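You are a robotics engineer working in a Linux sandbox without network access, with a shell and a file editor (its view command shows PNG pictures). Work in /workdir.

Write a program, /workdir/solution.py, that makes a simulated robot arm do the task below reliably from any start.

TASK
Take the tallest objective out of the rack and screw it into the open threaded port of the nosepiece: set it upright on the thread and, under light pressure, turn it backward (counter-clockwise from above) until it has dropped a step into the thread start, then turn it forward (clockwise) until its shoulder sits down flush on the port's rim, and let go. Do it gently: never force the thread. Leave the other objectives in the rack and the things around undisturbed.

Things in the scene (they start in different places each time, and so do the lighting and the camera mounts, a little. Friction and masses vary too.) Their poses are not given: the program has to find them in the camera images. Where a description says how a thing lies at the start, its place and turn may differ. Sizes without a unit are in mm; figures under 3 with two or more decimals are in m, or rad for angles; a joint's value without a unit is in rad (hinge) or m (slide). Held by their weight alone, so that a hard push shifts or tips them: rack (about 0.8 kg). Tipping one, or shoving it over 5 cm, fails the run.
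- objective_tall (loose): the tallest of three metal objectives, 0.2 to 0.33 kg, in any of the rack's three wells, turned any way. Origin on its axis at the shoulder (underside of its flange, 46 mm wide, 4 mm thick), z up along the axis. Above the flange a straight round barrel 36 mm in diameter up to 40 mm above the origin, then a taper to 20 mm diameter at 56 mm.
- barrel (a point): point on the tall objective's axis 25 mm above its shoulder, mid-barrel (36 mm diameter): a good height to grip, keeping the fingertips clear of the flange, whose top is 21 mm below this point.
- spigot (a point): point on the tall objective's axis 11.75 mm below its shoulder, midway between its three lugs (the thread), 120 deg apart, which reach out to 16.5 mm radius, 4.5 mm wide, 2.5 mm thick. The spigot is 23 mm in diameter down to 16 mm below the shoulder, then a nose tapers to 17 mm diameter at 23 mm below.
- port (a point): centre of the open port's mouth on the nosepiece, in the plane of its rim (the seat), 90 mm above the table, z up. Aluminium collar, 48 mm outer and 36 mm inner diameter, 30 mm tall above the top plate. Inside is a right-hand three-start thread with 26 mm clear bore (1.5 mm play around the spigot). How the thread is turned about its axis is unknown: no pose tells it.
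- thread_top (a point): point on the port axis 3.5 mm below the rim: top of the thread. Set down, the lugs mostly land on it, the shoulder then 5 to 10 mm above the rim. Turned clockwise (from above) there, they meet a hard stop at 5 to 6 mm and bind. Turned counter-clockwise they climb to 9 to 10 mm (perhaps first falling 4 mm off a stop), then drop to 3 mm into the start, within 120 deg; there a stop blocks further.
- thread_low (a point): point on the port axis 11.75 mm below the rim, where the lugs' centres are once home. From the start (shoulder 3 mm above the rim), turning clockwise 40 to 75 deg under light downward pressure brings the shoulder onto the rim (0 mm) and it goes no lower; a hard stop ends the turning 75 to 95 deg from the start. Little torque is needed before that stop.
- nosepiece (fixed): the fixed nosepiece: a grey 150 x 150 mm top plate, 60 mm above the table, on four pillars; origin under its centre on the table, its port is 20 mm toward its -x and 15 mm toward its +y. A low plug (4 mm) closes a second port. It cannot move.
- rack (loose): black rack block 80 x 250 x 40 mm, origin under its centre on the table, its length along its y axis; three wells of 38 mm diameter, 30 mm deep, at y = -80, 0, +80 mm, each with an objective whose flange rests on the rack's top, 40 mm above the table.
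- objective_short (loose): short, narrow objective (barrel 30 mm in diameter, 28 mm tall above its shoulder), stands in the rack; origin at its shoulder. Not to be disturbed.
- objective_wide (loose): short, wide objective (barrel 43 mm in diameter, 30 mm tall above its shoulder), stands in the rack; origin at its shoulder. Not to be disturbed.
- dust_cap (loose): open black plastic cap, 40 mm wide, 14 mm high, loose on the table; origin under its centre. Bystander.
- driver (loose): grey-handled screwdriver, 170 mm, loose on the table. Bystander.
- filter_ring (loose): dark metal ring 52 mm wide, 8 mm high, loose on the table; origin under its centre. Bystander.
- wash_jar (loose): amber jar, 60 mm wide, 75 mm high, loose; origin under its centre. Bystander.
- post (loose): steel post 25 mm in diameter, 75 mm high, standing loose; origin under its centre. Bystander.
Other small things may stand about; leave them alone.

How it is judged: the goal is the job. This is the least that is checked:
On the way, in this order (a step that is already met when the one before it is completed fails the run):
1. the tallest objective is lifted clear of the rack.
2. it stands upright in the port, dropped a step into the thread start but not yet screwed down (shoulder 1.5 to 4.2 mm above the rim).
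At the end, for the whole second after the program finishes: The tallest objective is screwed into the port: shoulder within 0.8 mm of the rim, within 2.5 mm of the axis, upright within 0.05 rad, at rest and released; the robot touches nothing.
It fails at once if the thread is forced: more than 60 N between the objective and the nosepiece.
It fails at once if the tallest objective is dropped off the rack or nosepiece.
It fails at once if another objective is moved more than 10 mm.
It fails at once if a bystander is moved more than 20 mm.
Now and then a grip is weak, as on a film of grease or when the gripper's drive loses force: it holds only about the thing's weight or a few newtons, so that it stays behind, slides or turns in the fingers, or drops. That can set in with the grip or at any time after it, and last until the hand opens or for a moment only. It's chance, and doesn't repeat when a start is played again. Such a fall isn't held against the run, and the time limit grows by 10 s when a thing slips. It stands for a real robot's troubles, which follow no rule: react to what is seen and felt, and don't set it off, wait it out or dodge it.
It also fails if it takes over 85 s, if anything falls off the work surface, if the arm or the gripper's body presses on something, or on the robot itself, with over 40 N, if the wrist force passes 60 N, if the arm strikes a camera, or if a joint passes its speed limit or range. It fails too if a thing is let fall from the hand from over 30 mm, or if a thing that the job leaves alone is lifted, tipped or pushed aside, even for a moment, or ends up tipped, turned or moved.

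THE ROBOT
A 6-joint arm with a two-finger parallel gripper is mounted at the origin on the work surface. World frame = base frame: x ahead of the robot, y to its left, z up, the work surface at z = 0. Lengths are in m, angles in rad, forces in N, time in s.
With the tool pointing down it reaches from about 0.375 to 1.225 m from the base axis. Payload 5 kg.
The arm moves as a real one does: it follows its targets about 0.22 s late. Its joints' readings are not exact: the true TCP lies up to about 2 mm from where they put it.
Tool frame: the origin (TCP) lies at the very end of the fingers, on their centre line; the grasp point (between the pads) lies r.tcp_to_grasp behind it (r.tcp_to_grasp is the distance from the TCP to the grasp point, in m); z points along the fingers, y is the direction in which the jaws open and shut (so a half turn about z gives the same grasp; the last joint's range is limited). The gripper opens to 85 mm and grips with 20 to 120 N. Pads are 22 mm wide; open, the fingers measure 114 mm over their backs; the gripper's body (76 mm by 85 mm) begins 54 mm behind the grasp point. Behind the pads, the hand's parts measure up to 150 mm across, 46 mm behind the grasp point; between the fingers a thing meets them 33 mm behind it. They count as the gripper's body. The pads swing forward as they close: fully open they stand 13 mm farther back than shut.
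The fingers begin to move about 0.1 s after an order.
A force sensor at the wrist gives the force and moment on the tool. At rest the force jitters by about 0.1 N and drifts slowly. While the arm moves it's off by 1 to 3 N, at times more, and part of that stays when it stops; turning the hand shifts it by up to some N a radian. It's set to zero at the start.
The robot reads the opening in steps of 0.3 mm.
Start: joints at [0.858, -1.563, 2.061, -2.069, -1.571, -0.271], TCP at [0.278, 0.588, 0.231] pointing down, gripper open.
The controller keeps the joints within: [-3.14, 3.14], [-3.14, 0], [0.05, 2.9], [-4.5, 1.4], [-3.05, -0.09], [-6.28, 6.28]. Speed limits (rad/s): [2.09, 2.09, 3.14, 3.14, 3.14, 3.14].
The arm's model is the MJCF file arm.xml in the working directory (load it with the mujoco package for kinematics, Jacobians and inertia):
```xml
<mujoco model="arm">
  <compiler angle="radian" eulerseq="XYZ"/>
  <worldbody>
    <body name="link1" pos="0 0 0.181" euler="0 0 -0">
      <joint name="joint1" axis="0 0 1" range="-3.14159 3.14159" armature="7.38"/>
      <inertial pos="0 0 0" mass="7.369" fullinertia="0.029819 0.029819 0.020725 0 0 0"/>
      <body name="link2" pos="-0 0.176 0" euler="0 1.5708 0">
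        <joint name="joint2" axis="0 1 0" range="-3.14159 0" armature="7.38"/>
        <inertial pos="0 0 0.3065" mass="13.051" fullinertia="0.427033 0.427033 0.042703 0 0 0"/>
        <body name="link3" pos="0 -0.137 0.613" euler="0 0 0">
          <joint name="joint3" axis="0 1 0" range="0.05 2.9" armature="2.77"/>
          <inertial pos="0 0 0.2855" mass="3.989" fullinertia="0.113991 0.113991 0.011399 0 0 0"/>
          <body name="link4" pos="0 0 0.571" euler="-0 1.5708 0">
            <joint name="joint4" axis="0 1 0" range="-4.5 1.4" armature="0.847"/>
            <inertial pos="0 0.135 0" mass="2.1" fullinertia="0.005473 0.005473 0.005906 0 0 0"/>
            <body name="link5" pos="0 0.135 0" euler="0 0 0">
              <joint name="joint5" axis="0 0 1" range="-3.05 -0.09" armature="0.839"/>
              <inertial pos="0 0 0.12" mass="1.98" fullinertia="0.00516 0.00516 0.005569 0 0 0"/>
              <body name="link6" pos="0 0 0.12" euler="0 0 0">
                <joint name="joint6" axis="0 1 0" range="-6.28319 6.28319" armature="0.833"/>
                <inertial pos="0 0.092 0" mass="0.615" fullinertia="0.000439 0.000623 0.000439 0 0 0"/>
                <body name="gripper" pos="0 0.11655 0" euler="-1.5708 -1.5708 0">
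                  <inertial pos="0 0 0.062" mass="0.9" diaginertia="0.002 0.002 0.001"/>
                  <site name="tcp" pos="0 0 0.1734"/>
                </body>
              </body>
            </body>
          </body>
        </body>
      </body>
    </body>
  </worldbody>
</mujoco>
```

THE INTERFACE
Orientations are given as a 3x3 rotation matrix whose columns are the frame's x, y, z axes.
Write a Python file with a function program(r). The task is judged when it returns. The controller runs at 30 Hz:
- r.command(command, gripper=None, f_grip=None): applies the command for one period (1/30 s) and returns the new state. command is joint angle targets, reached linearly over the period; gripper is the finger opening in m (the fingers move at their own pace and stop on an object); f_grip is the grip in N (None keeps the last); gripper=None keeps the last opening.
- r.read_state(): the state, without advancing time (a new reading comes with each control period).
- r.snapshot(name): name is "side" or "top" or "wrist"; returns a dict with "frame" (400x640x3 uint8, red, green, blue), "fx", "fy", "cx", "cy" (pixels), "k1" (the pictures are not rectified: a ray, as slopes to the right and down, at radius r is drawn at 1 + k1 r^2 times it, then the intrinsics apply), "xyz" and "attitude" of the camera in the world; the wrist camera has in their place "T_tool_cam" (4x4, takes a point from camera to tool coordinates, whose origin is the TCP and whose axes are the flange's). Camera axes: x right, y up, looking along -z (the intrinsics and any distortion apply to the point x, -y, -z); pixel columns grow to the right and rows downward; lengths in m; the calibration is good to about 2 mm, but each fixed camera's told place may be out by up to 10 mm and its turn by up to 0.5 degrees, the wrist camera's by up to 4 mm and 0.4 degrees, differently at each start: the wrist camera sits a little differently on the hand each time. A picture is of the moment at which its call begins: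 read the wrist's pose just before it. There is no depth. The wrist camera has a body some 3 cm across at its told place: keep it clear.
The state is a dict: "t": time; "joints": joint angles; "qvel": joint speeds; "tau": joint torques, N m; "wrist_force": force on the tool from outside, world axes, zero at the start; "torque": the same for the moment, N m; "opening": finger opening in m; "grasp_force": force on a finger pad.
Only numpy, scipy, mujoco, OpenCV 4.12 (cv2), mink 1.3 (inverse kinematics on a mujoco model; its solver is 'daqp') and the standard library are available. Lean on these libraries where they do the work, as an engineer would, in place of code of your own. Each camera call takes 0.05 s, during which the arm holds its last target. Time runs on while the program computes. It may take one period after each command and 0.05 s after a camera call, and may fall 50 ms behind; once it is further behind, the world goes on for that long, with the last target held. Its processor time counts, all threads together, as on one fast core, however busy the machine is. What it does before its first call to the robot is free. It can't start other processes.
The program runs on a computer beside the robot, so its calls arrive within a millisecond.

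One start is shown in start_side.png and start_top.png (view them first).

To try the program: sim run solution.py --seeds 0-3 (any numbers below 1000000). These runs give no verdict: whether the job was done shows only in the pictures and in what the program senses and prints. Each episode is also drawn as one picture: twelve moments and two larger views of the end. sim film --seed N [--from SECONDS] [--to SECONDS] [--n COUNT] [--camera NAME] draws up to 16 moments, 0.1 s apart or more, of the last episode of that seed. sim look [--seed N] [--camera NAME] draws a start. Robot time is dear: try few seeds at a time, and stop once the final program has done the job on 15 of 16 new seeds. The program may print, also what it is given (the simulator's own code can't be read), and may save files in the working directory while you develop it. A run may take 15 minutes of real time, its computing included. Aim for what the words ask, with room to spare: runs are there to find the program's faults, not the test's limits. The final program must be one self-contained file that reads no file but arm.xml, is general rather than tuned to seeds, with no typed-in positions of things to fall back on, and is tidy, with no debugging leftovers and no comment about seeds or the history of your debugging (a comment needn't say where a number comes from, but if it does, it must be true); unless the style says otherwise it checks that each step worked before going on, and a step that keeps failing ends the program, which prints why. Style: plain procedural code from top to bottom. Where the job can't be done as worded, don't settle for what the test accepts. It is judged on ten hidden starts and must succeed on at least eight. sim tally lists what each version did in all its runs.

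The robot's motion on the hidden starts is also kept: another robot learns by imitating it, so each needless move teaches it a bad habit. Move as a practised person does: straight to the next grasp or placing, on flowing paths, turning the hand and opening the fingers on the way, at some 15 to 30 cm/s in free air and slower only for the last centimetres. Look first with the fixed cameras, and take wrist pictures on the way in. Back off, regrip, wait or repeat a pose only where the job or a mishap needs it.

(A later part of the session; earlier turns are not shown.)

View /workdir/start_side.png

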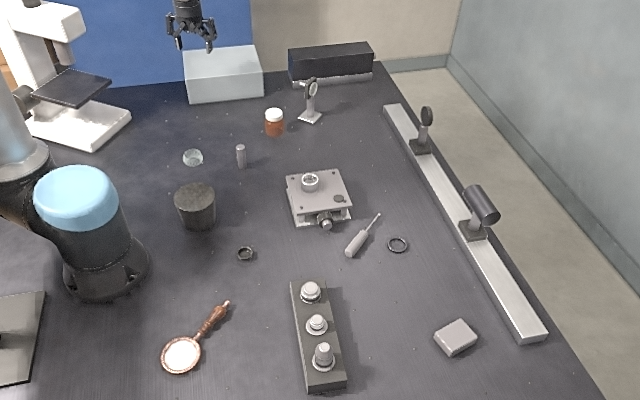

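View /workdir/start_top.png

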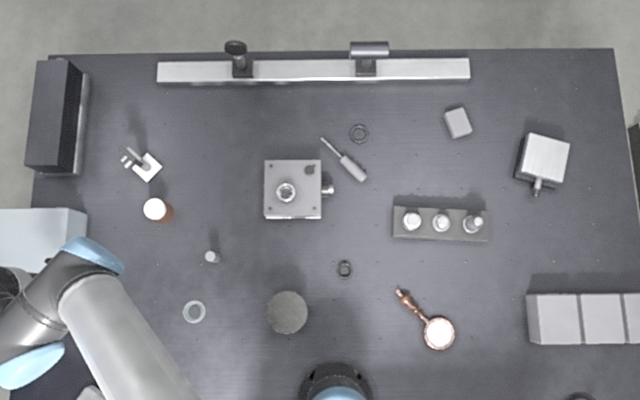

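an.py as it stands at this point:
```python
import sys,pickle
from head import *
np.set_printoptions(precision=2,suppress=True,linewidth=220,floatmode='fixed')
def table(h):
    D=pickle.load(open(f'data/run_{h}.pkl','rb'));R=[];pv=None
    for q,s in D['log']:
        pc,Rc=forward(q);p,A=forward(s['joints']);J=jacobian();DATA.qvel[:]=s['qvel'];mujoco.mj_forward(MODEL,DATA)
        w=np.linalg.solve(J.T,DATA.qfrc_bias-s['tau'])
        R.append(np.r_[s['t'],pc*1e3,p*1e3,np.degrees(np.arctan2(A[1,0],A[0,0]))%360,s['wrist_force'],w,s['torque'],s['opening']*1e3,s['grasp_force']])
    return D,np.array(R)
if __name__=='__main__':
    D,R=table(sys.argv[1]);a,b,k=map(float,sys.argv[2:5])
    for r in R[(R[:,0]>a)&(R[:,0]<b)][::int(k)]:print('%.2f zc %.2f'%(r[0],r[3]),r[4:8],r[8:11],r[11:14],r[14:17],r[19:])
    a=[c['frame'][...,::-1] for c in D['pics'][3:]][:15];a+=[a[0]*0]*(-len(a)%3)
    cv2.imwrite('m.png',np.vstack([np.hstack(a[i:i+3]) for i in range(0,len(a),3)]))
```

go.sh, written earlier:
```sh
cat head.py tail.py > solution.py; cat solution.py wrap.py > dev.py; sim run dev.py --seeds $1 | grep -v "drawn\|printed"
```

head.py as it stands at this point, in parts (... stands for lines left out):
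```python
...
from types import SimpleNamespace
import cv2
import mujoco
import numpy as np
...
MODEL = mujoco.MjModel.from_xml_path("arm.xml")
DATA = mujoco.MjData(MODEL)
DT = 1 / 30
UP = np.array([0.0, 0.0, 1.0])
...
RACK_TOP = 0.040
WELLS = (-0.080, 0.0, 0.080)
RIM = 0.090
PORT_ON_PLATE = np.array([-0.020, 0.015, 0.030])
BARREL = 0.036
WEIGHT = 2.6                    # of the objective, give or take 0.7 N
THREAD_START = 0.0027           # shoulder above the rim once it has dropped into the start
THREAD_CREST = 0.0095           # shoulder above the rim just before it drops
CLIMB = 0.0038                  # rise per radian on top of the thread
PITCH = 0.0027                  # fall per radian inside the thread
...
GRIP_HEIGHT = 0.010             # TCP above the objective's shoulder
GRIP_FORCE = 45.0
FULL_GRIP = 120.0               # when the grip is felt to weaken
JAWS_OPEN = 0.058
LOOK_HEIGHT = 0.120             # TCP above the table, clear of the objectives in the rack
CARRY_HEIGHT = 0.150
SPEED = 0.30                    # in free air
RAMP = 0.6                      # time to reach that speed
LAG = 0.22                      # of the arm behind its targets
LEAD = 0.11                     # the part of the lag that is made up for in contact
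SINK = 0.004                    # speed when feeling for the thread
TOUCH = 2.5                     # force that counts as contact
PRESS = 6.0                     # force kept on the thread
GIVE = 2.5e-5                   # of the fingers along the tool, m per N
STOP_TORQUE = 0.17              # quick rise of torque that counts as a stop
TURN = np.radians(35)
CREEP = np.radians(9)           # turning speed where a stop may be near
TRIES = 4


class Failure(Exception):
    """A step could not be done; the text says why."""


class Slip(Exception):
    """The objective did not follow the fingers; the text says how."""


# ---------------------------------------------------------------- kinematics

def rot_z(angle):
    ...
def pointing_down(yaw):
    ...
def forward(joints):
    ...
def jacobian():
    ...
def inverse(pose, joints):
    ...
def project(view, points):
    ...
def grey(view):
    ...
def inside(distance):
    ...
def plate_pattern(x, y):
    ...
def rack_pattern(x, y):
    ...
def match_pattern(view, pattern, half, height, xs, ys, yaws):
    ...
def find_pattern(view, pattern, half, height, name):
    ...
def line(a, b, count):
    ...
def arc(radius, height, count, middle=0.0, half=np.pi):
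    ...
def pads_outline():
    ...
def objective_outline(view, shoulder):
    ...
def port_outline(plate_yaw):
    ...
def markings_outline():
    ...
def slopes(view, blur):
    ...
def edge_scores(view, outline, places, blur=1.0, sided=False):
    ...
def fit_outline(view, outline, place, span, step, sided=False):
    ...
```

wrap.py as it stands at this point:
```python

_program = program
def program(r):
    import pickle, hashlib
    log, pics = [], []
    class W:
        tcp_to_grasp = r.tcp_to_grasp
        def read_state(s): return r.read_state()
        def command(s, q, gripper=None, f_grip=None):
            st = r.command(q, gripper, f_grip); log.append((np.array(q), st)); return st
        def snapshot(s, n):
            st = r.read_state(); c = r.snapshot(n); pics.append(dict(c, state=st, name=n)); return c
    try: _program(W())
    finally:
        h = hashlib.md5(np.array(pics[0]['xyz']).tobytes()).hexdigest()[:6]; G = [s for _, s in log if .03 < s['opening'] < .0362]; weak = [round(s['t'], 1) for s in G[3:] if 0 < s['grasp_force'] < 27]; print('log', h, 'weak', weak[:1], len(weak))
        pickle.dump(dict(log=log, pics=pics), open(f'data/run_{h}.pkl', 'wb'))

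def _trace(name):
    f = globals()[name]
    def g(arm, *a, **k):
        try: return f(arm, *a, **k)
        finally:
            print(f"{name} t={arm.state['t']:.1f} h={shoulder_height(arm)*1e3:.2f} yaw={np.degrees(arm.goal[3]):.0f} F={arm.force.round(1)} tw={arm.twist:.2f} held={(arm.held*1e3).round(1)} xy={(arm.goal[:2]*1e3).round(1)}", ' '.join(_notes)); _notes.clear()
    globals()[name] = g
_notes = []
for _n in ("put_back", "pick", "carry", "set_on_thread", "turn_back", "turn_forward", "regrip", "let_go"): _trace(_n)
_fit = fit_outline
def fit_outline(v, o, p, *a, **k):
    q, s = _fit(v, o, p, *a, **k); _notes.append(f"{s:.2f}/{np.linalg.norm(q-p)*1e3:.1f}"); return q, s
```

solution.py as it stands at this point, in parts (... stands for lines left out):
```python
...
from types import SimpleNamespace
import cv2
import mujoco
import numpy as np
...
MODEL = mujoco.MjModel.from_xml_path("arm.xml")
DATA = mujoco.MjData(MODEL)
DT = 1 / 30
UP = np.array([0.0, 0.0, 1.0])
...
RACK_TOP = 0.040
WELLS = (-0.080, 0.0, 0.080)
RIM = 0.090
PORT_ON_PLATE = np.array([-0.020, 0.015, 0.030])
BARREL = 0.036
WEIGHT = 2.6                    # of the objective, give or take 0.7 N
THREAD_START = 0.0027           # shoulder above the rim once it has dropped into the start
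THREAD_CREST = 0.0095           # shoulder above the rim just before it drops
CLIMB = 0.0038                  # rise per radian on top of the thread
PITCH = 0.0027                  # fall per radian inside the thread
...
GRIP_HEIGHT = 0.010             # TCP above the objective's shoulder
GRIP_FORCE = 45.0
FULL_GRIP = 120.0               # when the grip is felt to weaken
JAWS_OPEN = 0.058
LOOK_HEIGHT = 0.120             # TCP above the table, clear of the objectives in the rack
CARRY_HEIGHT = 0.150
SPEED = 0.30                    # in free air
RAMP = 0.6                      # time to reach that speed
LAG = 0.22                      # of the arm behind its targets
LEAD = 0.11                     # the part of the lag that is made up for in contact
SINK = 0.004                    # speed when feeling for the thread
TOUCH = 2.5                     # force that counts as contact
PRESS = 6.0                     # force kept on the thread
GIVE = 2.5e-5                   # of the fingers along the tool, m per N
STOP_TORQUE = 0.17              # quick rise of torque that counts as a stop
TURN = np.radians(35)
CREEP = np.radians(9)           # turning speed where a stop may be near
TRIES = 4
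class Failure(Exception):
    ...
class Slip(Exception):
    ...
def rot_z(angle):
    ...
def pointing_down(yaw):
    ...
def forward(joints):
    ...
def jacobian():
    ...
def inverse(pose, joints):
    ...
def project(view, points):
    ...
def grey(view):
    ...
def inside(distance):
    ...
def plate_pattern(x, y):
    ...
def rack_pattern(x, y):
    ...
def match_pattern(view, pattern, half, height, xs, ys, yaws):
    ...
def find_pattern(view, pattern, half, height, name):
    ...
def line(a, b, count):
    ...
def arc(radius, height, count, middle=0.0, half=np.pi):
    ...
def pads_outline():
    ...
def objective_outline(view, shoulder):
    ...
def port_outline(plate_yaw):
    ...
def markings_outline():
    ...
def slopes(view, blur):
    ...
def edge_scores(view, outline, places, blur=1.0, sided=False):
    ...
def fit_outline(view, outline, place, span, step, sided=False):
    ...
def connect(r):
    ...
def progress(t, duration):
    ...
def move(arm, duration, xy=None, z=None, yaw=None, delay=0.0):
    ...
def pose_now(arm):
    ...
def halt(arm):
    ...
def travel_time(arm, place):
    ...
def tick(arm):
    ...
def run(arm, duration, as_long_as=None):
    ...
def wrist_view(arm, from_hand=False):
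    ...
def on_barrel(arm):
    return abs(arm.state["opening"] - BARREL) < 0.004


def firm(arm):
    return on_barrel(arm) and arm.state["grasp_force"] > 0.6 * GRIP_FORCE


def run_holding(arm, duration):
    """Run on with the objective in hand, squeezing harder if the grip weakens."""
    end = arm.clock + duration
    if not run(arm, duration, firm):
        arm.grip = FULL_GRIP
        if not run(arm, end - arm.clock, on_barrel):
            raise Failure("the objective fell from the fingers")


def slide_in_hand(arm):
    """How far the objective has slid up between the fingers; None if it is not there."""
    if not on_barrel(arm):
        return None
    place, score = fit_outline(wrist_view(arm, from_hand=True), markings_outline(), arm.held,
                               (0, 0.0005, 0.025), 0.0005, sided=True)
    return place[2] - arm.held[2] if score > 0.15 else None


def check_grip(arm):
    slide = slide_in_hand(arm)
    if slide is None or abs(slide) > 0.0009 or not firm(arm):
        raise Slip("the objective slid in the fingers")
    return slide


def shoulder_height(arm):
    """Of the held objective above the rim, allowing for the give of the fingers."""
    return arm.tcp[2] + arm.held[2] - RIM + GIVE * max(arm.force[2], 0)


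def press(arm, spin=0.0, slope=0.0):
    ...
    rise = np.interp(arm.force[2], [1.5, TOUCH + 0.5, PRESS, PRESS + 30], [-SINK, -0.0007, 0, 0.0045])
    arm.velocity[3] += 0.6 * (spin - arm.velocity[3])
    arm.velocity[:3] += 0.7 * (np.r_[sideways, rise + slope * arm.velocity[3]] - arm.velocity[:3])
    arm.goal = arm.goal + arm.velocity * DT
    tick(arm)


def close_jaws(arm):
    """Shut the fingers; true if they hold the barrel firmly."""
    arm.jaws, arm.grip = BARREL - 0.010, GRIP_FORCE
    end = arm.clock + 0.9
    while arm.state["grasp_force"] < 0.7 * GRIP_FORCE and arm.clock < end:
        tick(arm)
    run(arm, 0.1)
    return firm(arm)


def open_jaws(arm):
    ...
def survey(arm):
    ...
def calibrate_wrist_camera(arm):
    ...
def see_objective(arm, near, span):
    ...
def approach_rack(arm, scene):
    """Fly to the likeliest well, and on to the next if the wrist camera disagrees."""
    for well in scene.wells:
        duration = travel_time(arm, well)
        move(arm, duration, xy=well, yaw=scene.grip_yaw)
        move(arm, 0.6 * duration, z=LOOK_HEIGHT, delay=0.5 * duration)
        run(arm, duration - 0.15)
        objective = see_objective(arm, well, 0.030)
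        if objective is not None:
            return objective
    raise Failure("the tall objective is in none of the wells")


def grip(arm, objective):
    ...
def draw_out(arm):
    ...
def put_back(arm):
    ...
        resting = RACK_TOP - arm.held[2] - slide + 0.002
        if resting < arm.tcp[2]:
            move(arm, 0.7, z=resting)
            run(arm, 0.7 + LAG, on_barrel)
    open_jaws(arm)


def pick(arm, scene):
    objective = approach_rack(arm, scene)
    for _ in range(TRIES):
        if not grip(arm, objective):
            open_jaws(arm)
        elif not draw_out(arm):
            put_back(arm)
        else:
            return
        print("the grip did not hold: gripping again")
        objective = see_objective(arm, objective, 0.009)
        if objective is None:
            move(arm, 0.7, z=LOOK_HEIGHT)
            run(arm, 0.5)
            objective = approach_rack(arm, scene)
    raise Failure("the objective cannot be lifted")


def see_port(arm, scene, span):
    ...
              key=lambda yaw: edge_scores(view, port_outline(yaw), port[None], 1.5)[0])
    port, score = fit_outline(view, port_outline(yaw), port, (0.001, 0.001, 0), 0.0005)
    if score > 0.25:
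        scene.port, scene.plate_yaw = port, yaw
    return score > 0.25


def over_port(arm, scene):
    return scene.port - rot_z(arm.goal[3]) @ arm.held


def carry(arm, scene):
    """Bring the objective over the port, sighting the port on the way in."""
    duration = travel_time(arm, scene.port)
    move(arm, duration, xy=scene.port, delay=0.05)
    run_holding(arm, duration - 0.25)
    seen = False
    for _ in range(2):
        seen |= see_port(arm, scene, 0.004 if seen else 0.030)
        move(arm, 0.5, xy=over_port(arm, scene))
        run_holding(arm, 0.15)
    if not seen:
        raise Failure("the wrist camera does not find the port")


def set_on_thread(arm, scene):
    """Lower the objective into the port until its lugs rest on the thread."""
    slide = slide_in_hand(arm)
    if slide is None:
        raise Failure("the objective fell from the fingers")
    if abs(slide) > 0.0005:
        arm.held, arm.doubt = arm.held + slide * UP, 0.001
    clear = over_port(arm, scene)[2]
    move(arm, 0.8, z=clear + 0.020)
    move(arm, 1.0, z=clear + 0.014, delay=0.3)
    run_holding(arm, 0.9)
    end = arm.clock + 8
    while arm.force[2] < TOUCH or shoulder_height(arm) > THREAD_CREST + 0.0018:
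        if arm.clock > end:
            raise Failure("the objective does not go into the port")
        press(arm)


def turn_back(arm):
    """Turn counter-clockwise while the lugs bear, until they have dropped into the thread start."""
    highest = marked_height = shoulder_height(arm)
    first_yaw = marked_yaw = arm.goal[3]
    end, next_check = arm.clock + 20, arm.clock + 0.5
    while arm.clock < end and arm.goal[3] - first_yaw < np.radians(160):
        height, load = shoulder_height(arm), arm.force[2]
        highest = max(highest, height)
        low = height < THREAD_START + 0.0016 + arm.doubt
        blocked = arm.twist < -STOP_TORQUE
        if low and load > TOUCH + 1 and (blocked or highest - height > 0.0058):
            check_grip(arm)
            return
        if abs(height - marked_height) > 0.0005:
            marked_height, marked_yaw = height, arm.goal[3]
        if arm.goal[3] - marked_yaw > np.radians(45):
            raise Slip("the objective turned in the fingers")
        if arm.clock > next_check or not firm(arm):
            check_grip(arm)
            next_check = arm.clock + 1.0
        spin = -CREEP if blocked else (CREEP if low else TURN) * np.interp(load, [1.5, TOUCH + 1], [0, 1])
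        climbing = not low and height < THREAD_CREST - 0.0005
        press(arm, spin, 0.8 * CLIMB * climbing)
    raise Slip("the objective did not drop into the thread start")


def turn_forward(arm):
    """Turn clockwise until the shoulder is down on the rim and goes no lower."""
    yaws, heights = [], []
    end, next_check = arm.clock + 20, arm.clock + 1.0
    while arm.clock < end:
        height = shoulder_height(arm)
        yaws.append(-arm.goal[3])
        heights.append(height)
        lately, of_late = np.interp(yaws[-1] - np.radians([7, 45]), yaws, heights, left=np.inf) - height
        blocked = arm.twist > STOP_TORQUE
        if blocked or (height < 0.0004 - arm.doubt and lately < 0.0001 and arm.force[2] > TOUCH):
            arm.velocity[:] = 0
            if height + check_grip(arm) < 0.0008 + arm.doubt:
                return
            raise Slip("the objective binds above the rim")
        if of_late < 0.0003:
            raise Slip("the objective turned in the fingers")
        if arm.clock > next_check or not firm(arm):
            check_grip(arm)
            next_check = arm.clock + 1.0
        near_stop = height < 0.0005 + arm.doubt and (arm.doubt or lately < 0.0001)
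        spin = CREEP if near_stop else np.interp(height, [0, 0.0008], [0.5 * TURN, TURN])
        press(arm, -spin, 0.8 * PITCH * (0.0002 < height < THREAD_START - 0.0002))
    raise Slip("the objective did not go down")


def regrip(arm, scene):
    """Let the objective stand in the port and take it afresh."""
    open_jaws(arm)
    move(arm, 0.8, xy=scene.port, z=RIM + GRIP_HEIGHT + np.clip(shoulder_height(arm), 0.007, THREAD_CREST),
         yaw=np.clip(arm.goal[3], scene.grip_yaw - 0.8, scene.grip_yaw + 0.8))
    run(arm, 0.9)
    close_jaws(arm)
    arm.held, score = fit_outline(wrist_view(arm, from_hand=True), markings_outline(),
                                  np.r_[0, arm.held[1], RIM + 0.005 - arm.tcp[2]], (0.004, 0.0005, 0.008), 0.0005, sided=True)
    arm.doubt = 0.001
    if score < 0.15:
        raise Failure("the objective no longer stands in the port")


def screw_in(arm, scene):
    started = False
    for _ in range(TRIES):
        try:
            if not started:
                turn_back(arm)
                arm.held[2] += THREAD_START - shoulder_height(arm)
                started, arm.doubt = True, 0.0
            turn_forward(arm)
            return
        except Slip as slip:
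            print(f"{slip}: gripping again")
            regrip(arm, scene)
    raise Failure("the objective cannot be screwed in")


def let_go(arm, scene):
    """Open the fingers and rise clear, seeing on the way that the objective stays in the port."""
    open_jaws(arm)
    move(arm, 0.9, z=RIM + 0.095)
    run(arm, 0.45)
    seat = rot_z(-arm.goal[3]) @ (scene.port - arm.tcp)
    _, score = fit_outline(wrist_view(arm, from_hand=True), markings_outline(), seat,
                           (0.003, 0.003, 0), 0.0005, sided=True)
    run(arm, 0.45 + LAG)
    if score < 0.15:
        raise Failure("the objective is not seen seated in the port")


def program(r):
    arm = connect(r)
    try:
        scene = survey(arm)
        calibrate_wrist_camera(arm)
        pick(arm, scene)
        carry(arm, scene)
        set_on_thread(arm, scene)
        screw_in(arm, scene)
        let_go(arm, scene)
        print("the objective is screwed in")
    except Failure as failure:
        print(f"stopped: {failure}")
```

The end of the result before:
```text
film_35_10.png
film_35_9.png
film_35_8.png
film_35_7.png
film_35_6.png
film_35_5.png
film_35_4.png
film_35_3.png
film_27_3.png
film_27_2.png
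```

```bash
cd /workdir; cat > v11.py <<'E'
from an import *
ims=[]
for h in sys.argv[1:]:
    D,R=table(h);P=D['pics'];w=P[2];T=w['T_tool_cam'];A=pointing_down(0)
    d,_=fit_outline(dict(w, xyz=A@T[:3, 3], attitude=A@T[:3, :3]), pads_outline(), np.zeros(3), [.005] * 3, .001);m=-A@d
    plate,yaw=find_pattern(P[0],plate_pattern,.11,.06,'');port=plate+rot_z(yaw)@PORT_ON_PLATE;print(h,'mount',m*1e3,yaw);first=True
    for c in P[7:]:
        p,Q=forward(c['state']['joints']);v=dict(c,xyz=p+Q@(T[:3,3]+m),attitude=Q@T[:3,:3])
        if first:port,_=fit_outline(v,port_outline(yaw),port,(.03,.03,0),.0015);first=False
        s,y,q=max((fit_outline(v,port_outline(y)[48:],port,(.003,.003,0),.001)[1],y,tuple(fit_outline(v,port_outline(y)[48:],port,(.003,.003,0),.001)[0])) for y in yaw+np.arange(-.03,.03,.004))
        q3,s3=fit_outline(v,port_outline(y)[48:],np.array(q),(.002,.002,.004),.001)
        q2,s2=fit_outline(v,port_outline(y)[:48],port,(.003,.003,0),.001)
        print('%.1f'%c['state']['t'],p*1e3,'%.0f'%np.degrees(np.arctan2(Q[1,0],Q[0,0])),np.array(q[:2])*1e3,'%.2f %.3f'%(s,y),q3*1e3,'rim',q2[:2]*1e3,'%.2f'%s2)
E
python v11.py ec7ad8 ac1158 d11701; python an.py d11701 5 17 9 | awk '{print $1,$(NF-1),$NF}' | tr '\n' ' '
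```

View /workdir/pics/film_35_9.png

```text
ec7ad8 mount [ 0.67 -1.56 -0.11] 0.27
8.2 [619.77 144.54 149.84] 88 [618.50 209.40] 0.47 0.280 [618.39 209.51  90.44] rim [618.39 208.96] 0.41
8.4 [623.71 181.53 149.82] 88 [618.83 208.84] 0.54 0.288 [618.83 208.84  89.78] rim [618.95 209.18] 0.40
8.5 [623.93 201.29 149.75] 88 [618.61 208.84] 0.54 0.288 [618.61 208.96  90.22] rim [619.06 211.29] 0.24
11.2 [619.06 208.89 110.08] 102 [617.28 210.96] 0.43 0.276 [617.17 211.18  89.78] rim [620.72 205.62] 0.11
12.2 [619.07 208.82 106.54] 105 [617.06 211.51] 0.39 0.272 [617.17 211.18  89.22] rim [621.06 204.62] 0.17
13.2 [618.61 208.23 108.47] 136 [617.83 208.29] 0.44 0.284 [617.83 208.29  90.11] rim [617.83 207.40] 0.15
14.2 [618.30 207.65 110.18] 170 [614.39 206.51] 0.39 0.280 [615.06 206.84  88.78] rim [617.83 207.62] 0.18
15.2 [617.62 207.65 106.78] -180 [615.17 206.84] 0.41 0.284 [612.95 206.07  89.11] rim [622.06 207.18] 0.18
16.2 [617.66 207.72 103.28] -180 [614.06 205.96] 0.40 0.284 [613.06 205.84  89.56] rim [622.72 208.29] 0.22
17.2 [617.97 207.76 102.25] 151 [617.28 207.40] 0.47 0.280 [617.39 207.29  89.44] rim [622.61 206.07] 0.21
18.2 [618.00 207.78 100.58] 122 [617.17 210.62] 0.42 0.280 [617.17 210.62  90.11] rim [621.06 206.62] 0.15
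18.4 [618.02 207.77 100.57] 120 [616.95 210.18] 0.43 0.264 [616.95 210.29  90.11] rim [620.28 204.62] 0.21
19.1 [617.70 207.74 115.62] 118 [617.61 209.62] 0.42 0.280 [617.06 210.07  91.89] rim [618.28 206.62] 0.15
ac1158 mount [0.67 0.22 0.11] 0.06
7.2 [518.26  50.08 149.91] 61 [526.03 115.94] 0.48 0.086 [526.03 115.94  90.00] rim [526.03 115.94] 0.44
7.4 [522.95  84.92 149.88] 61 [526.14 116.50] 0.50 0.082 [526.03 116.27  89.44] rim [526.47 115.83] 0.42
7.5 [525.14 103.89 149.84] 61 [525.80 116.16] 0.55 0.082 [525.80 116.16  90.00] rim [526.58 116.05] 0.33
11.3 [526.58 115.99 106.91] 76 [526.03 118.83] 0.43 0.086 [525.80 118.50  89.44] rim [526.14 113.38] 0.18
12.3 [526.31 116.00 109.12] 109 [525.47 115.61] 0.42 0.086 [525.58 115.38  89.44] rim [527.47 113.83] 0.15
13.3 [525.85 116.02 109.45] 141 [525.47 115.94] 0.48 0.086 [525.36 116.05  90.67] rim [526.03 116.16] 0.16
14.3 [525.82 116.02 105.60] 142 [524.91 115.83] 0.46 0.086 [524.91 115.94  91.00] rim [530.36 113.50] 0.26
15.0 [525.94 116.01 103.31] 142 [525.36 115.83] 0.43 0.086 [525.25 116.05  91.67] rim [530.03 113.83] 0.26
16.0 [526.14 115.98 102.22] 112 [525.25 118.61] 0.43 0.086 [525.36 118.38  90.44] rim [528.14 112.61] 0.29
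17.0 [526.20 115.98 100.60] 84 [525.69 119.27] 0.45 0.086 [525.58 119.38  90.22] rim [527.25 112.50] 0.25
17.1 [526.23 115.97 100.60] 81 [525.69 119.61] 0.45 0.086 [525.80 119.50  89.22] rim [527.25 112.38] 0.24
17.9 [525.94 115.99 115.68] 80 [526.03 115.38] 0.57 0.086 [526.03 116.05  90.33] rim [527.14 113.16] 0.20
d11701 mount [ 1.56  1.56 -0.11] 0.3
8.0 [502.26 170.28 149.88] 79 [503.18 244.31] 0.44 0.286 [503.18 244.20  89.67] rim [502.63 245.31] 0.46
8.2 [497.87 206.81 149.88] 79 [502.74 245.09] 0.53 0.298 [502.74 244.98  89.67] rim [503.07 244.86] 0.42
8.3 [497.22 228.52 149.85] 79 [503.07 244.75] 0.58 0.290 [503.07 244.75  90.00] rim [502.96 245.20] 0.34
12.0 [503.33 245.11 106.96] 93 [501.40 248.42] 0.44 0.282 [501.40 248.42  90.00] rim [503.29 241.98] 0.15
13.0 [503.17 245.09 108.66] 127 [501.40 247.53] 0.50 0.294 [501.40 247.64  90.11] rim [502.52 243.86] 0.19
14.0 [502.92 245.03 108.68] 153 [501.96 244.75] 0.49 0.290 [501.74 244.75  90.44] rim [502.40 244.75] 0.20
15.0 [502.98 245.02 104.83] 153 [501.85 244.86] 0.48 0.290 [501.74 244.75  90.11] rim [500.96 245.20] 0.12
15.7 [503.10 245.02 102.55] 153 [501.74 244.64] 0.49 0.290 [501.52 244.64  90.22] rim [506.85 243.42] 0.24
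16.7 [503.10 245.02 101.29] 123 [501.18 248.53] 0.46 0.278 [501.18 248.42  89.78] rim [506.07 241.75] 0.31
18.2 [503.27 244.88 107.15] 120 [501.74 247.42] 0.47 0.290 [501.74 247.64  90.33] rim [505.40 242.31] 0.30
19.2 [503.15 244.96 107.15] 112 [501.63 248.31] 0.50 0.294 [501.52 248.42  90.33] rim [504.74 242.53] 0.30
20.3 [503.05 244.97 107.16] 104 [501.52 248.20] 0.43 0.290 [501.52 248.31  90.22] rim [504.29 241.98] 0.31
21.2 [502.49 244.57 107.19] 95 [502.40 244.75] 0.44 0.286 [502.40 244.75  90.11] rim [504.18 241.98] 0.26
21.9 [502.47 244.64 121.30] 95 [502.96 243.86] 0.59 0.286 [502.96 243.86  89.56] rim [501.74 240.98] 0.21
5.01 34.93 35.25] 5.36 34.93 44.51] 5.71 34.93 44.52] 6.01 34.93 40.87] 6.31 34.93 40.85] 6.61 34.93 40.85] 6.91 34.93 40.85] 7.21 34.93 40.85] 7.51 34.93 40.86] 7.81 34.93 40.87] 8.16 34.93 40.87] 8.56 34.93 40.85] 8.86 34.93 40.85] 9.16 34.93 40.85] 9.46 34.93 40.85] 9.76 34.93 40.85] 10.06 34.93 40.85] 10.36 34.93 40.85] 10.66 34.93 40.85] 10.96 34.93 40.85] 11.26 34.93 40.85] 11.56 34.93 40.79] 11.86 34.93 40.86] 12.21 34.93 40.86] 12.51 34.93 40.85] 12.81 34.93 40.86] 13.16 34.93 40.86] 13.46 34.93 40.57] 13.76 34.93 40.53] 14.11 34.93 40.32] 14.41 34.93 40.22] 14.71 34.93 40.19] 15.01 34.93 39.85] 15.36 34.93 39.85] 15.66 34.93 40.23] 16.01 34.93 40.64] 16.31 34.93 40.40] 16.61 34.93 40.39] 16.96 52.98 0.00]
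```

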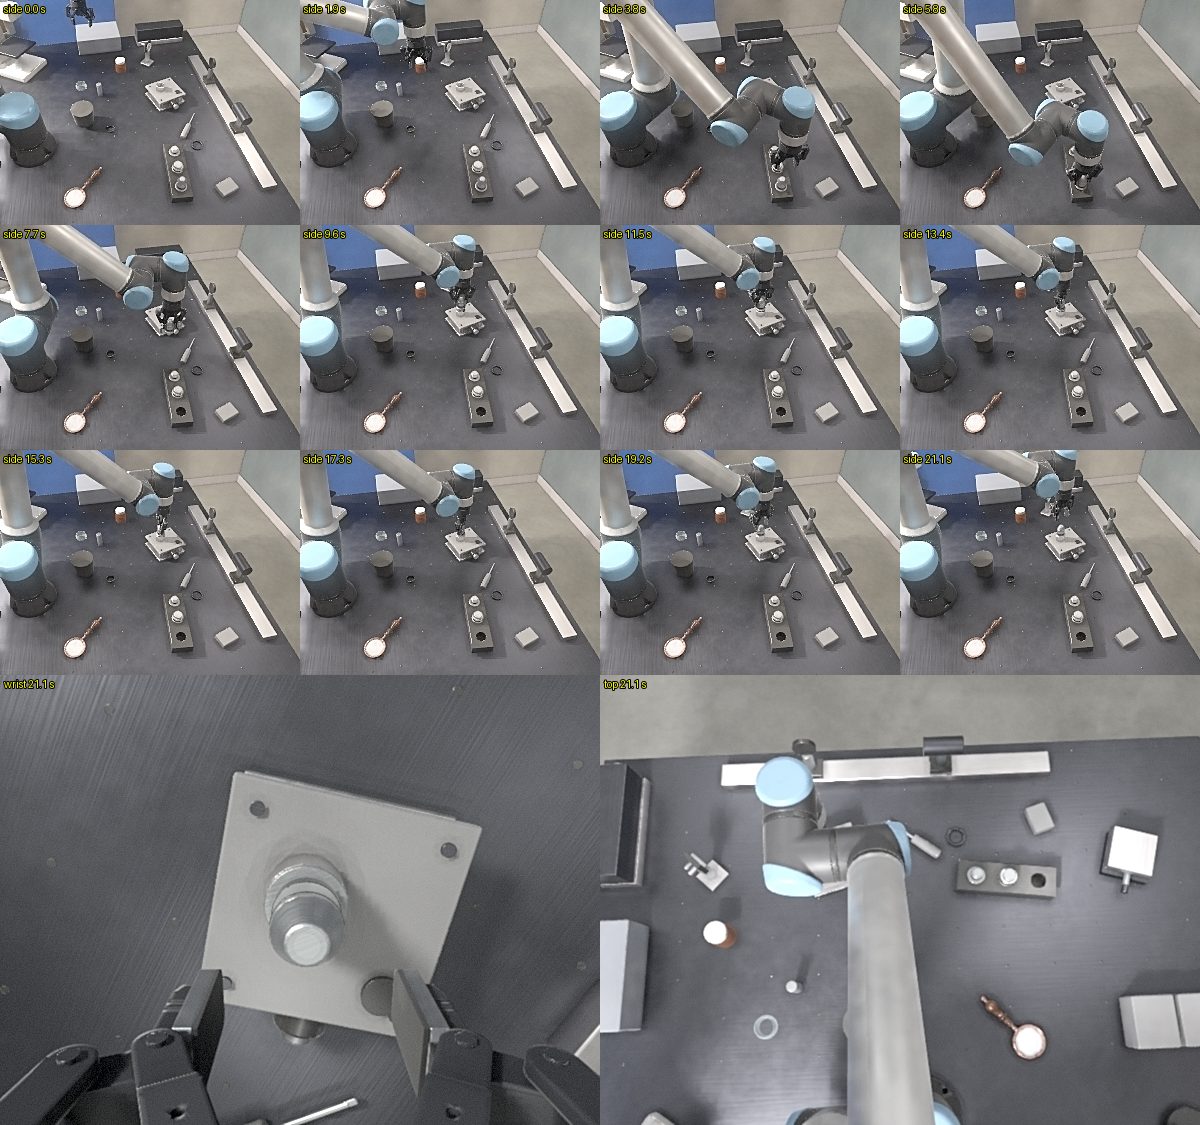

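```bash
cd /workdir; cat > ed.py <<'E'
t=open('tail.py').read();h=open('head.py').read()
def sub(a,b):
    global t
    assert t.count(a)==1,a; t=t.replace(a,b)
def hsub(a,b):
    global h
    assert h.count(a)==1,a; h=h.replace(a,b)
def between(a,b,new):
    global t
    t=t[:t.index(a)]+new+t[t.index(b):]
def save(): open('tail.py','w').write(t);open('head.py','w').write(h)
E
python - <<'E'
from ed import *
hsub('class Slip','''class Dropped(Exception):
    """The objective has left the fingers."""


class Slip''')
between('def run_holding','def slide_in_hand','''def steady(arm):
    """Watch the grip on the carried objective: false, and a harder squeeze, when it first weakens."""
    if not on_barrel(arm):
        raise Dropped
    if arm.grip == FULL_GRIP or arm.state["grasp_force"] > 0.95 * GRIP_FORCE:
        return True
    arm.grip = FULL_GRIP
    return False


def run_holding(arm, duration):
    end = arm.clock + duration
    if not run(arm, duration, steady):
        run(arm, end - arm.clock, steady)


''')
between('def check_grip','def shoulder_height','''def allow_for_slide(arm):
    """Note where the carried objective now hangs; true if it has slid."""
    slide = slide_in_hand(arm)
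    if slide is None:
        raise Dropped
    if abs(slide) < 0.0006:
        return False
    arm.held, arm.doubt = arm.held + slide * UP, 0.001
    return True


def check_grip(arm):
    """Make sure of the grip while screwing; gives what little the objective has slid."""
    slide = slide_in_hand(arm)
    if slide is None or abs(slide) > 0.0009 or not firm(arm):
        arm.held = arm.held + (slide or 0) * UP
        raise Slip("the objective slid in the fingers")
    return slide


''')
sub("[2.5, 15]","[2, 15]")
sub("def close_jaws",'''def stop_turning(arm):
    """Stop at once, taking back the part of the turn that the arm has yet to make."""
    arm.goal[3] -= (LAG - LEAD) * arm.velocity[3]
    halt(arm)
    tick(arm)


def close_jaws''')
sub("            arm.velocity[:] = 0\n","            stop_turning(arm)\n")
sub("0.0058):\n","0.0058):\n            stop_turning(arm)\n")
between('def over_port','def carry','')
sub("xy=over_port(arm, scene))","xy=scene.port - rot_z(arm.goal[3]) @ [0, arm.held[1], 0])")
between('def set_on_thread','def turn_back','''def lower_to_port(arm):
    """Lower the objective until its lugs are about to enter, breaking off whenever it slides."""
    allow_for_slide(arm)
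    for _ in range(TRIES):
        mouth = RIM - arm.held[2] + 0.014
        if mouth > arm.goal[2]:
            return
        move(arm, 0.8, z=mouth + (arm.goal[2] - mouth) / 6)
        move(arm, 1.0, z=mouth, delay=0.3)
        if run(arm, 0.45, steady) and not allow_for_slide(arm) and run(arm, 0.45, steady):
            return
        arm.moves, arm.goal[2] = [], arm.tcp[2]
        run_holding(arm, LAG)
        allow_for_slide(arm)
    raise Failure("the objective keeps sliding in the fingers")


def set_on_thread(arm):
    """Feel the way down until the lugs rest on the thread."""
    end = arm.clock + 8
    while arm.clock < end:
        press(arm)
        steady(arm)
        if arm.force[2] > TOUCH:
            allow_for_slide(arm)
            if shoulder_height(arm) < THREAD_CREST + 0.002:
                return
    raise Failure("the objective does not go into the port")


def bring_to_port(arm, scene):
    """From the rack onto the thread, taking the objective again if it falls into a well or the port."""
    for _ in range(TRIES):
        well = pick(arm, scene)
        try:
            carry(arm, scene)
            lower_to_port(arm)
            set_on_thread(arm)
            return
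        except Dropped:
            print("the objective fell from the fingers")
            where = arm.tcp
            open_jaws(arm)
            if np.linalg.norm((where - scene.port)[:2]) < 0.015:
                regrip(arm, scene)
                return
            if np.linalg.norm((where - well)[:2]) > 0.015:
                raise Failure("the objective is lying where it cannot be gripped upright")
            move(arm, 0.5, z=LOOK_HEIGHT)
    raise Failure("the objective keeps falling")


''')
sub('''        else:
            return
        print("the grip''','''        else:
            return objective
        print("the grip''')
sub('def pick(arm, scene):\n','def pick(arm, scene):\n    """Take the tall objective out of the rack; gives the place where it stood."""\n')
sub('''        pick(arm, scene)
        carry(arm, scene)
        set_on_thread(arm, scene)
''','''        bring_to_port(arm, scene)
''')
between('def regrip','def screw_in','''def see_in_port(arm, scene):
    """The shoulder of the objective standing in the port, in the axes of arm.held."""
    middle = rot_z(-arm.goal[3]) @ (scene.port + THREAD_CREST / 2 * UP - arm.tcp)
    view = wrist_view(arm, from_hand=True)
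    place, _ = fit_outline(view, markings_outline(), middle, (0.003, 0.002, 0.007), 0.001, sided=True)
    place, score = fit_outline(view, markings_outline(), place, (0.002, 0, 0.004), 0.0003, sided=True)
    if score < 0.15:
        raise Failure("the objective is not seen standing in the port")
    return place


def regrip(arm, scene):
    """Let the objective stand in the port and take it afresh."""
    open_jaws(arm)
    shoulder = arm.tcp[2] + see_in_port(arm, scene)[2]
    move(arm, 0.8, xy=scene.port, z=shoulder + GRIP_HEIGHT + 0.001,
         yaw=np.clip(arm.goal[3], scene.grip_yaw - 1.2, scene.grip_yaw + 1.2))
    run(arm, 0.9)
    close_jaws(arm)
    arm.held, arm.doubt = see_in_port(arm, scene), 0.001


''')
sub('''    move(arm, 0.8, xy=scene.port, z=shoulder + GRIP_HEIGHT + 0.001,
         yaw=np.clip(arm.goal[3], scene.grip_yaw - 1.2, scene.grip_yaw + 1.2))
    run(arm, 0.9)
''','''    yaw = np.clip(arm.goal[3], scene.grip_yaw - 1, scene.grip_yaw + 1)
    duration = 0.4 + abs(yaw - arm.goal[3]) / 1.5
    move(arm, duration, xy=scene.port, z=shoulder + GRIP_HEIGHT + 0.001, yaw=yaw)
    run(arm, duration + 0.1)
''')
between('    seat = rot_z','def program','''    gap = arm.tcp[2] + see_in_port(arm, scene)[2] - RIM
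    run(arm, 0.45 + LAG)
    if gap > THREAD_START:
        raise Failure("the objective is seen standing above the rim")


''')
save()
w=open('wrap.py').read()
w=w.replace('"carry", ','"carry", "lower_to_port", ').replace("< 27]","< 42]")
w=w.replace("""            st = r.command(""","""            if inj:
                if _phase[0] == inj[0] and S['t0'] is None: S['t0'] = r.read_state()['t'] + inj[1]
                if S['t0'] is not None and not S['done'] and r.read_state()['t'] >= S['t0']:
                    if gripper > .04 or r.read_state()['t'] > S['t0'] + inj[2]: S['done'] = True
                    else: gripper = inj[3]
            st = r.command(""").replace("; log.append((np.array(q), st)); return st","""; log.append((np.array(q), st))
            if inj and len(inj) > 4 and gripper == inj[3]: st = dict(st, grasp_force=45.)
            return st""")
w=w.replace("    log, pics = [], []\n","    log, pics = [], []; inj = []; S = dict(t0=None, done=False)\n")
w=w.replace("name=n)); return c","""name=n))
            if len(pics) == 1: inj.extend(eval(open('data/inject').read()).get(hashlib.md5(np.array(c['xyz']).tobytes()).hexdigest()[:6], [])); print(inj or '', end='')
            return c""")
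w=w.replace("        try: return f(","        _phase[0] = name\n        try: return f(").replace("_notes = []","_notes = []; _phase = ['']").replace('("put_back"','("draw_out", "put_back"')
w+='''
_sip = see_in_port
def see_in_port(arm, scene):
    p = _sip(arm, scene); _notes.append(f"gap={(arm.tcp[2]+p[2]-RIM)*1e3:.1f}"); return p
'''
open('wrap.py','w').write(w)
E
cat > data/inject <<'E'
{'8a90f1':['draw_out',0,9,.037],'641378':['draw_out',0,9,.037,1],'74c3f6':['lower_to_port',.45,9,.037],'ac1158':['turn_back',1,9,.037,1],'96ba44':['turn_forward',.5,9,.037,1],'9b3200':['lower_to_port',.2,.06,.0365]}
E
sh go.sh 0,1,2,3,5,6
```

```text
seed 0: ran (21.42 s, 0.07 s of it while the program computed)
  peaks (forces smoothed over 0.04 s; joint_speed as a share of its limit): {'wrist_N': 12.37, 'joint_speed': 0.35}
    ['draw_out', 0, 9, 0.037]draw_out t=4.9 h=-50.40 yaw=116 F=[0.4 0.2 1.4] tw=-0.00 held=[  0.3   0.  -10.9] xy=[ 489.3 -188.9] 0.53/11.4 0.37/11.8 0.33/9.7 0.57/2.9 0.57/5.3 0.62/0.0 0.47/0.3
    put_back t=5.3 h=-47.92 yaw=116 F=[0.2 0.1 2.5] tw=-0.00 held=[  0.3   0.  -10.9] xy=[ 489.3 -188.9] 0.48/1.1
    the grip did not hold: gripping again
    draw_out t=7.0 h=-21.87 yaw=116 F=[-0.3 -0.6  0.7] tw=-0.00 held=[  0.3   0.2 -10.4] xy=[ 489.5 -189. ] 0.53/0.2 0.47/0.3 0.49/0.0
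    pick t=7.0 h=-21.87 yaw=116 F=[-0.3 -0.6  0.7] tw=-0.00 held=[  0.3   0.2 -10.4] xy=[ 489.5 -189. ] 
    carry t=9.3 h=49.42 yaw=116 F=[ 0.6 -3.6 -0.1] tw=0.01 held=[  0.3   0.2 -10.4] xy=[480.5 268.2] 0.45/7.2 0.45/0.1 0.43/0.3 0.46/0.4
    lower_to_port t=10.2 h=20.20 yaw=116 F=[ 0.1 -0.7 -0.5] tw=-0.00 held=[  0.3   0.2 -10.4] xy=[480.5 268.2] 0.52/0.3 0.51/0.3
    set_on_thread t=12.4 h=5.61 yaw=116 F=[0.1 0.3 2.5] tw=0.01 held=[  0.3   0.2 -10.4] xy=[480.5 268.2] 0.51/0.4
    turn_back t=16.6 h=2.68 yaw=194 F=[-1.  -0.   5.7] tw=-0.01 held=[  0.3   0.2 -10.4] xy=[480.4 267.9] 0.50/0.3 0.48/0.3 0.55/0.2 0.55/0.3 0.55/0.3
    turn_forward t=18.7 h=0.09 yaw=136 F=[-0.1  1.5  5.9] tw=0.02 held=[  0.3   0.2 -10.4] xy=[480.4 267.9] 0.48/0.3 0.48/0.3
    let_go t=20.1 h=83.16 yaw=136 F=[1.1 0.8 1.8] tw=-0.01 held=[  0.3   0.2 -10.4] xy=[480.4 267.9] 0.48/4.3 0.48/0.2 gap=0.6
    the objective is screwed in
    log 8a90f1 weak [6.2] 1
seed 1: ran (19.09 s, 0.06 s of it while the program computed)
  peaks (forces smoothed over 0.04 s; joint_speed as a share of its limit): {'wrist_N': 19.02, 'joint_speed': 0.39}
    ['draw_out', 0, 9, 0.037, 1]draw_out t=5.0 h=-40.60 yaw=101 F=[-0.8 -0.3  3.9] tw=0.00 held=[ -0.2   0.1 -10.9] xy=[ 431.2 -153.2] 0.30/17.8 0.51/28.5 0.35/26.8 0.52/3.6 0.54/22.0 0.53/0.7 0.36/0.2 0.34/8.7
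    put_back t=5.5 h=-27.27 yaw=101 F=[ 0.6 -0.1  2. ] tw=0.00 held=[ -0.2   0.1 -10.9] xy=[ 431.2 -153.2] 0.28/20.4
    the grip did not hold: gripping again
    draw_out t=7.1 h=-22.55 yaw=101 F=[-1.5  1.   1.2] tw=0.01 held=[  0.4   0.2 -11.1] xy=[ 431.7 -154.2] 0.51/1.0 0.35/0.5 0.36/0.1
    pick t=7.1 h=-22.55 yaw=101 F=[-1.5  1.   1.2] tw=0.01 held=[  0.4   0.2 -11.1] xy=[ 431.7 -154.2] 
    carry t=9.0 h=48.77 yaw=101 F=[-0.6 -3.5 -0.4] tw=-0.01 held=[  0.4   0.2 -11.1] xy=[586.4 147.9] 0.46/15.1 0.47/0.2 0.38/0.4 0.39/0.0
    lower_to_port t=9.9 h=20.04 yaw=101 F=[-0.4 -0.7 -1.1] tw=0.01 held=[  0.4   0.2 -11.1] xy=[586.4 147.9] 0.43/0.1 0.43/0.1
    set_on_thread t=12.8 h=2.80 yaw=101 F=[-0.4 -0.1  2.9] tw=-0.00 held=[  0.4   0.2 -11.1] xy=[586.4 147.9] 0.45/0.2
    turn_back t=14.0 h=2.72 yaw=109 F=[-1.5 -4.3  7.2] tw=-0.20 held=[  0.4   0.2 -11.1] xy=[586.3 147.8] 0.45/0.2 0.45/0.2
    turn_forward t=16.4 h=0.23 yaw=40 F=[-2.1 -0.4  8.5] tw=0.02 held=[  0.4   0.2 -11.1] xy=[586.3 147.7] 0.42/0.2 0.50/0.3 0.53/0.3
    let_go t=17.8 h=82.48 yaw=40 F=[1.1 0.5 1.8] tw=0.01 held=[  0.4   0.2 -11.1] xy=[586.3 147.7] 0.48/3.2 0.49/0.2 gap=1.6
    the objective is screwed in
    log 641378 weak [6.3] 1
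seed 2: ran (20.75 s, 0.07 s of it while the program computed)
  peaks (forces smoothed over 0.04 s; joint_speed as a share of its limit): {'wrist_N': 13.48, 'joint_speed': 0.34}
    ['lower_to_port', 0.45, 9, 0.037]draw_out t=5.6 h=-22.29 yaw=41 F=[-1.9  1.3  0.9] tw=0.00 held=[ -0.3  -0.1 -10.8] xy=[ 503.6 -208.9] 0.31/10.6 0.32/17.2 0.53/10.7 0.54/3.8 0.56/8.7 0.57/0.7 0.50/0.3 0.47/0.1
    pick t=5.6 h=-22.29 yaw=41 F=[-1.9  1.3  0.9] tw=0.00 held=[ -0.3  -0.1 -10.8] xy=[ 503.6 -208.9] 
    carry t=7.6 h=49.00 yaw=41 F=[-0.1 -3.   0.1] tw=-0.00 held=[ -0.3  -0.1 -10.8] xy=[554.1 169.7] 0.47/8.5 0.47/0.1 0.44/0.2 0.44/0.1
    lower_to_port t=8.4 h=8.70 yaw=41 F=[ 0.7 -1.4  3. ] tw=-0.01 held=[ -0.3  -0.1 -33. ] xy=[554.1 169.7] 0.49/0.1 0.50/0.1 0.52/22.2
    set_on_thread t=8.5 h=8.04 yaw=41 F=[ 0.3 -0.9  3.1] tw=0.02 held=[ -0.3  -0.1 -34.7] xy=[554.1 169.7] 0.54/1.8
    turn_back t=8.5 h=7.15 yaw=41 F=[ 0.3 -0.9  3.1] tw=0.02 held=[ -0.3  -0.1 -35.6] xy=[554.1 169.7] 0.52/0.9
    the objective slid in the fingers: gripping again
    regrip t=9.7 h=4.70 yaw=41 F=[-4.8 -0.1 14.8] tw=-0.04 held=[ -1.6  -0.  -13. ] xy=[554.2 169.7] 0.52/1.4 0.52/0.3 gap=5.6 0.55/1.3 0.55/0.2 gap=4.3
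    turn_back t=9.8 h=4.74 yaw=42 F=[-0.2  0.1  5. ] tw=-0.00 held=[ -1.6  -0.  -12.4] xy=[554.1 169.7] 0.49/0.6
    the objective slid in the fingers: gripping again
    regrip t=11.0 h=5.00 yaw=42 F=[-1.  -0.2  5.2] tw=-0.02 held=[ -1.3  -0.1 -12.1] xy=[554.2 169.7] 0.55/1.4 0.55/0.4 gap=5.8 0.55/1.3 0.55/0.1 gap=4.9
    turn_back t=15.8 h=2.27 yaw=124 F=[-3.9  0.4  6. ] tw=-0.01 held=[ -1.3  -0.1 -12.1] xy=[553.5 169.9] 0.54/0.1 0.51/0.2 0.45/0.1 0.42/0.2 0.42/0.2 0.42/0.2
    turn_forward t=18.1 h=0.04 yaw=64 F=[ 0.5 -0.5  6.4] tw=0.01 held=[ -1.3  -0.1 -11.7] xy=[553.4 169.9] 0.49/0.5 0.51/0.3 0.52/0.5
    let_go t=19.4 h=81.91 yaw=64 F=[1.1 0.5 1.5] tw=0.01 held=[ -1.3  -0.1 -11.7] xy=[553.4 169.9] 0.58/4.9 0.58/0.2 gap=0.3
    the objective is screwed in
    log 74c3f6 weak [9.6] 7
seed 3: ran (22.37 s, 0.07 s of it while the program computed)
  peaks (forces smoothed over 0.04 s; joint_speed as a share of its limit): {'wrist_N': 11.58, 'joint_speed': 0.37}
    ['turn_back', 1, 9, 0.037, 1]draw_out t=5.7 h=-22.23 yaw=61 F=[-0.5  0.6  2.1] tw=0.00 held=[ -0.1  -0.2 -10.8] xy=[ 473. -234.] 0.28/16.5 0.54/4.0 0.32/6.2 0.57/0.9 0.60/7.1 0.58/0.2 0.53/0.2 0.53/0.2
    pick t=5.7 h=-22.23 yaw=61 F=[-0.5  0.6  2.1] tw=0.00 held=[ -0.1  -0.2 -10.8] xy=[ 473. -234.] 
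    carry t=7.5 h=49.02 yaw=61 F=[ 0.1 -3.3 -0.2] tw=0.00 held=[ -0.1  -0.2 -10.8] xy=[526.1 116. ] 0.39/7.5 0.46/0.3 0.43/0.4 0.44/0.1
    lower_to_port t=8.4 h=20.17 yaw=61 F=[-0.2 -0.8 -0. ] tw=0.01 held=[ -0.1  -0.2 -10.8] xy=[526.1 116. ] 0.58/0.4 0.59/0.3
    set_on_thread t=10.7 h=5.37 yaw=61 F=[-0.2 -0.9  3. ] tw=-0.01 held=[ -0.1  -0.2 -10.8] xy=[526.1 116. ] 0.58/0.4
    turn_back t=12.2 h=6.02 yaw=105 F=[-0.3  0.3  3. ] tw=0.03 held=[ -0.1  -0.2 -11.9] xy=[526.1 116. ] 0.57/0.1 0.54/1.2
    the objective slid in the fingers: gripping again
    regrip t=13.3 h=5.88 yaw=105 F=[-3.3 -0.7  7.9] tw=-0.00 held=[  0.1  -0.2 -11.8] xy=[526.2 115.9] 0.57/2.0 0.57/0.2 gap=6.4 0.52/1.0 0.52/0.1 gap=5.7
    turn_back t=17.6 h=3.10 yaw=186 F=[-0.4 -0.1  4.9] tw=0.02 held=[  0.1  -0.2 -11.8] xy=[525.8 115.5] 0.49/0.1 0.51/0.2 0.55/0.3 0.56/0.3 0.55/0.2
    turn_forward t=19.7 h=0.20 yaw=128 F=[-0.3  1.3  7.6] tw=0.02 held=[  0.1  -0.2 -12.2] xy=[525.8 115.5] 0.52/0.2 0.50/0.4
    let_go t=21.1 h=81.34 yaw=128 F=[1.  0.2 1.2] tw=-0.01 held=[  0.1  -0.2 -12.2] xy=[525.8 115.5] 0.49/4.5 0.49/0.1 gap=0.4
    the objective is screwed in
    log ac1158 weak [13.2] 1
seed 5: ran (21.57 s, 0.06 s of it while the program computed)
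  peaks (forces smoothed over 0.04 s; joint_speed as a share of its limit): {'wrist_N': 9.29, 'joint_speed': 0.33}
    ['turn_forward', 0.5, 9, 0.037, 1]draw_out t=5.8 h=-22.30 yaw=99 F=[-0.7  0.6  0.8] tw=-0.01 held=[  0.    0.3 -10.8] xy=[ 578.  -264.2] 0.36/7.0 0.53/6.0 0.29/13.2 0.62/3.6 0.54/9.9 0.54/0.4 0.42/0.3 0.44/0.1
    pick t=5.8 h=-22.30 yaw=99 F=[-0.7  0.6  0.8] tw=-0.01 held=[  0.    0.3 -10.8] xy=[ 578.  -264.2] 
    carry t=8.5 h=49.01 yaw=99 F=[ 0.5 -2.1 -0. ] tw=0.01 held=[  0.    0.3 -10.8] xy=[531.3 328.1] 0.42/7.2 0.43/0.1 0.46/0.2 0.46/0.0
    lower_to_port t=9.4 h=20.09 yaw=99 F=[ 0.1 -0.5 -0.7] tw=-0.01 held=[  0.    0.3 -10.8] xy=[531.3 328.1] 0.40/0.3 0.40/0.3
    set_on_thread t=11.0 h=7.70 yaw=99 F=[-1.5  0.4  3.8] tw=-0.04 held=[  0.    0.3 -10.8] xy=[531.3 328.1] 0.40/0.3
    turn_back t=14.4 h=2.53 yaw=146 F=[-0.8 -0.3  5.2] tw=-0.01 held=[  0.    0.3 -10.8] xy=[530.9 327.9] 0.42/0.2 0.55/0.3 0.56/0.3 0.56/0.4
    turn_forward t=15.4 h=-0.12 yaw=113 F=[0.5 0.6 1.6] tw=0.04 held=[  0.    0.3 -12.2] xy=[530.9 327.9] 0.47/1.6
    the objective slid in the fingers: gripping again
    regrip t=16.5 h=-0.20 yaw=113 F=[-1.4 -0.7  5.2] tw=0.00 held=[ -0.    0.4 -10.7] xy=[531.  328.1] 0.45/5.7 0.45/0.1 gap=-0.8 0.42/5.1 0.42/0.1 gap=-0.3
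    turn_forward t=18.9 h=-0.12 yaw=94 F=[-3.2 -3.3  7.1] tw=0.25 held=[ -0.    0.4 -10.7] xy=[530.6 327.9] 0.40/0.1 0.42/0.2 0.44/0.2
    let_go t=20.3 h=82.84 yaw=94 F=[0.7 0.5 1.6] tw=-0.00 held=[ -0.    0.4 -10.7] xy=[530.6 327.9] 0.40/6.4 0.40/0.0 gap=-1.5
    the objective is screwed in
    log 96ba44 weak [16.4] 1
seed 6: ran (10.52 s, 0.05 s of it while the program computed)
  peaks (forces smoothed over 0.04 s; joint_speed as a share of its limit): {'wrist_N': 12.09, 'joint_speed': 0.33}
    ['lower_to_port', 0.2, 0.06, 0.0365]draw_out t=5.1 h=-22.24 yaw=87 F=[-0.3 -0.1  0.7] tw=0.00 held=[  0.2   0.3 -10.8] xy=[511.8 -69.8] 0.34/17.8 0.33/27.9 0.51/17.5 0.54/1.8 0.57/9.2 0.63/0.2 0.49/0.4 0.52/0.0
    pick t=5.1 h=-22.24 yaw=87 F=[-0.3 -0.1  0.7] tw=0.00 held=[  0.2   0.3 -10.8] xy=[511.8 -69.8] 
    carry t=6.9 h=48.97 yaw=87 F=[ 1.8 -3.2 -0.5] tw=-0.00 held=[  0.2   0.3 -10.8] xy=[407.8 225.6] 0.41/8.4 0.45/0.2 0.45/0.4 0.46/0.2
    lower_to_port t=7.4 h=42.58 yaw=87 F=[ 0.9 -2.5 -1.6] tw=-0.01 held=[  0.2   0.3 -10.8] xy=[407.8 225.6] 0.49/0.2
    the objective fell from the fingers
    regrip t=9.2 h=8.78 yaw=87 F=[ 0.2 -0.   2.8] tw=0.01 held=[  0.2   0.3 -10.8] xy=[407.5 225.6] 0.26/4.6 0.26/0.0 gap=8.5 -0.13/3.2 -0.13/0.0
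    stopped: the objective is not seen standing in the port
    log 9b3200 weak [7.5] 1
6 run
```

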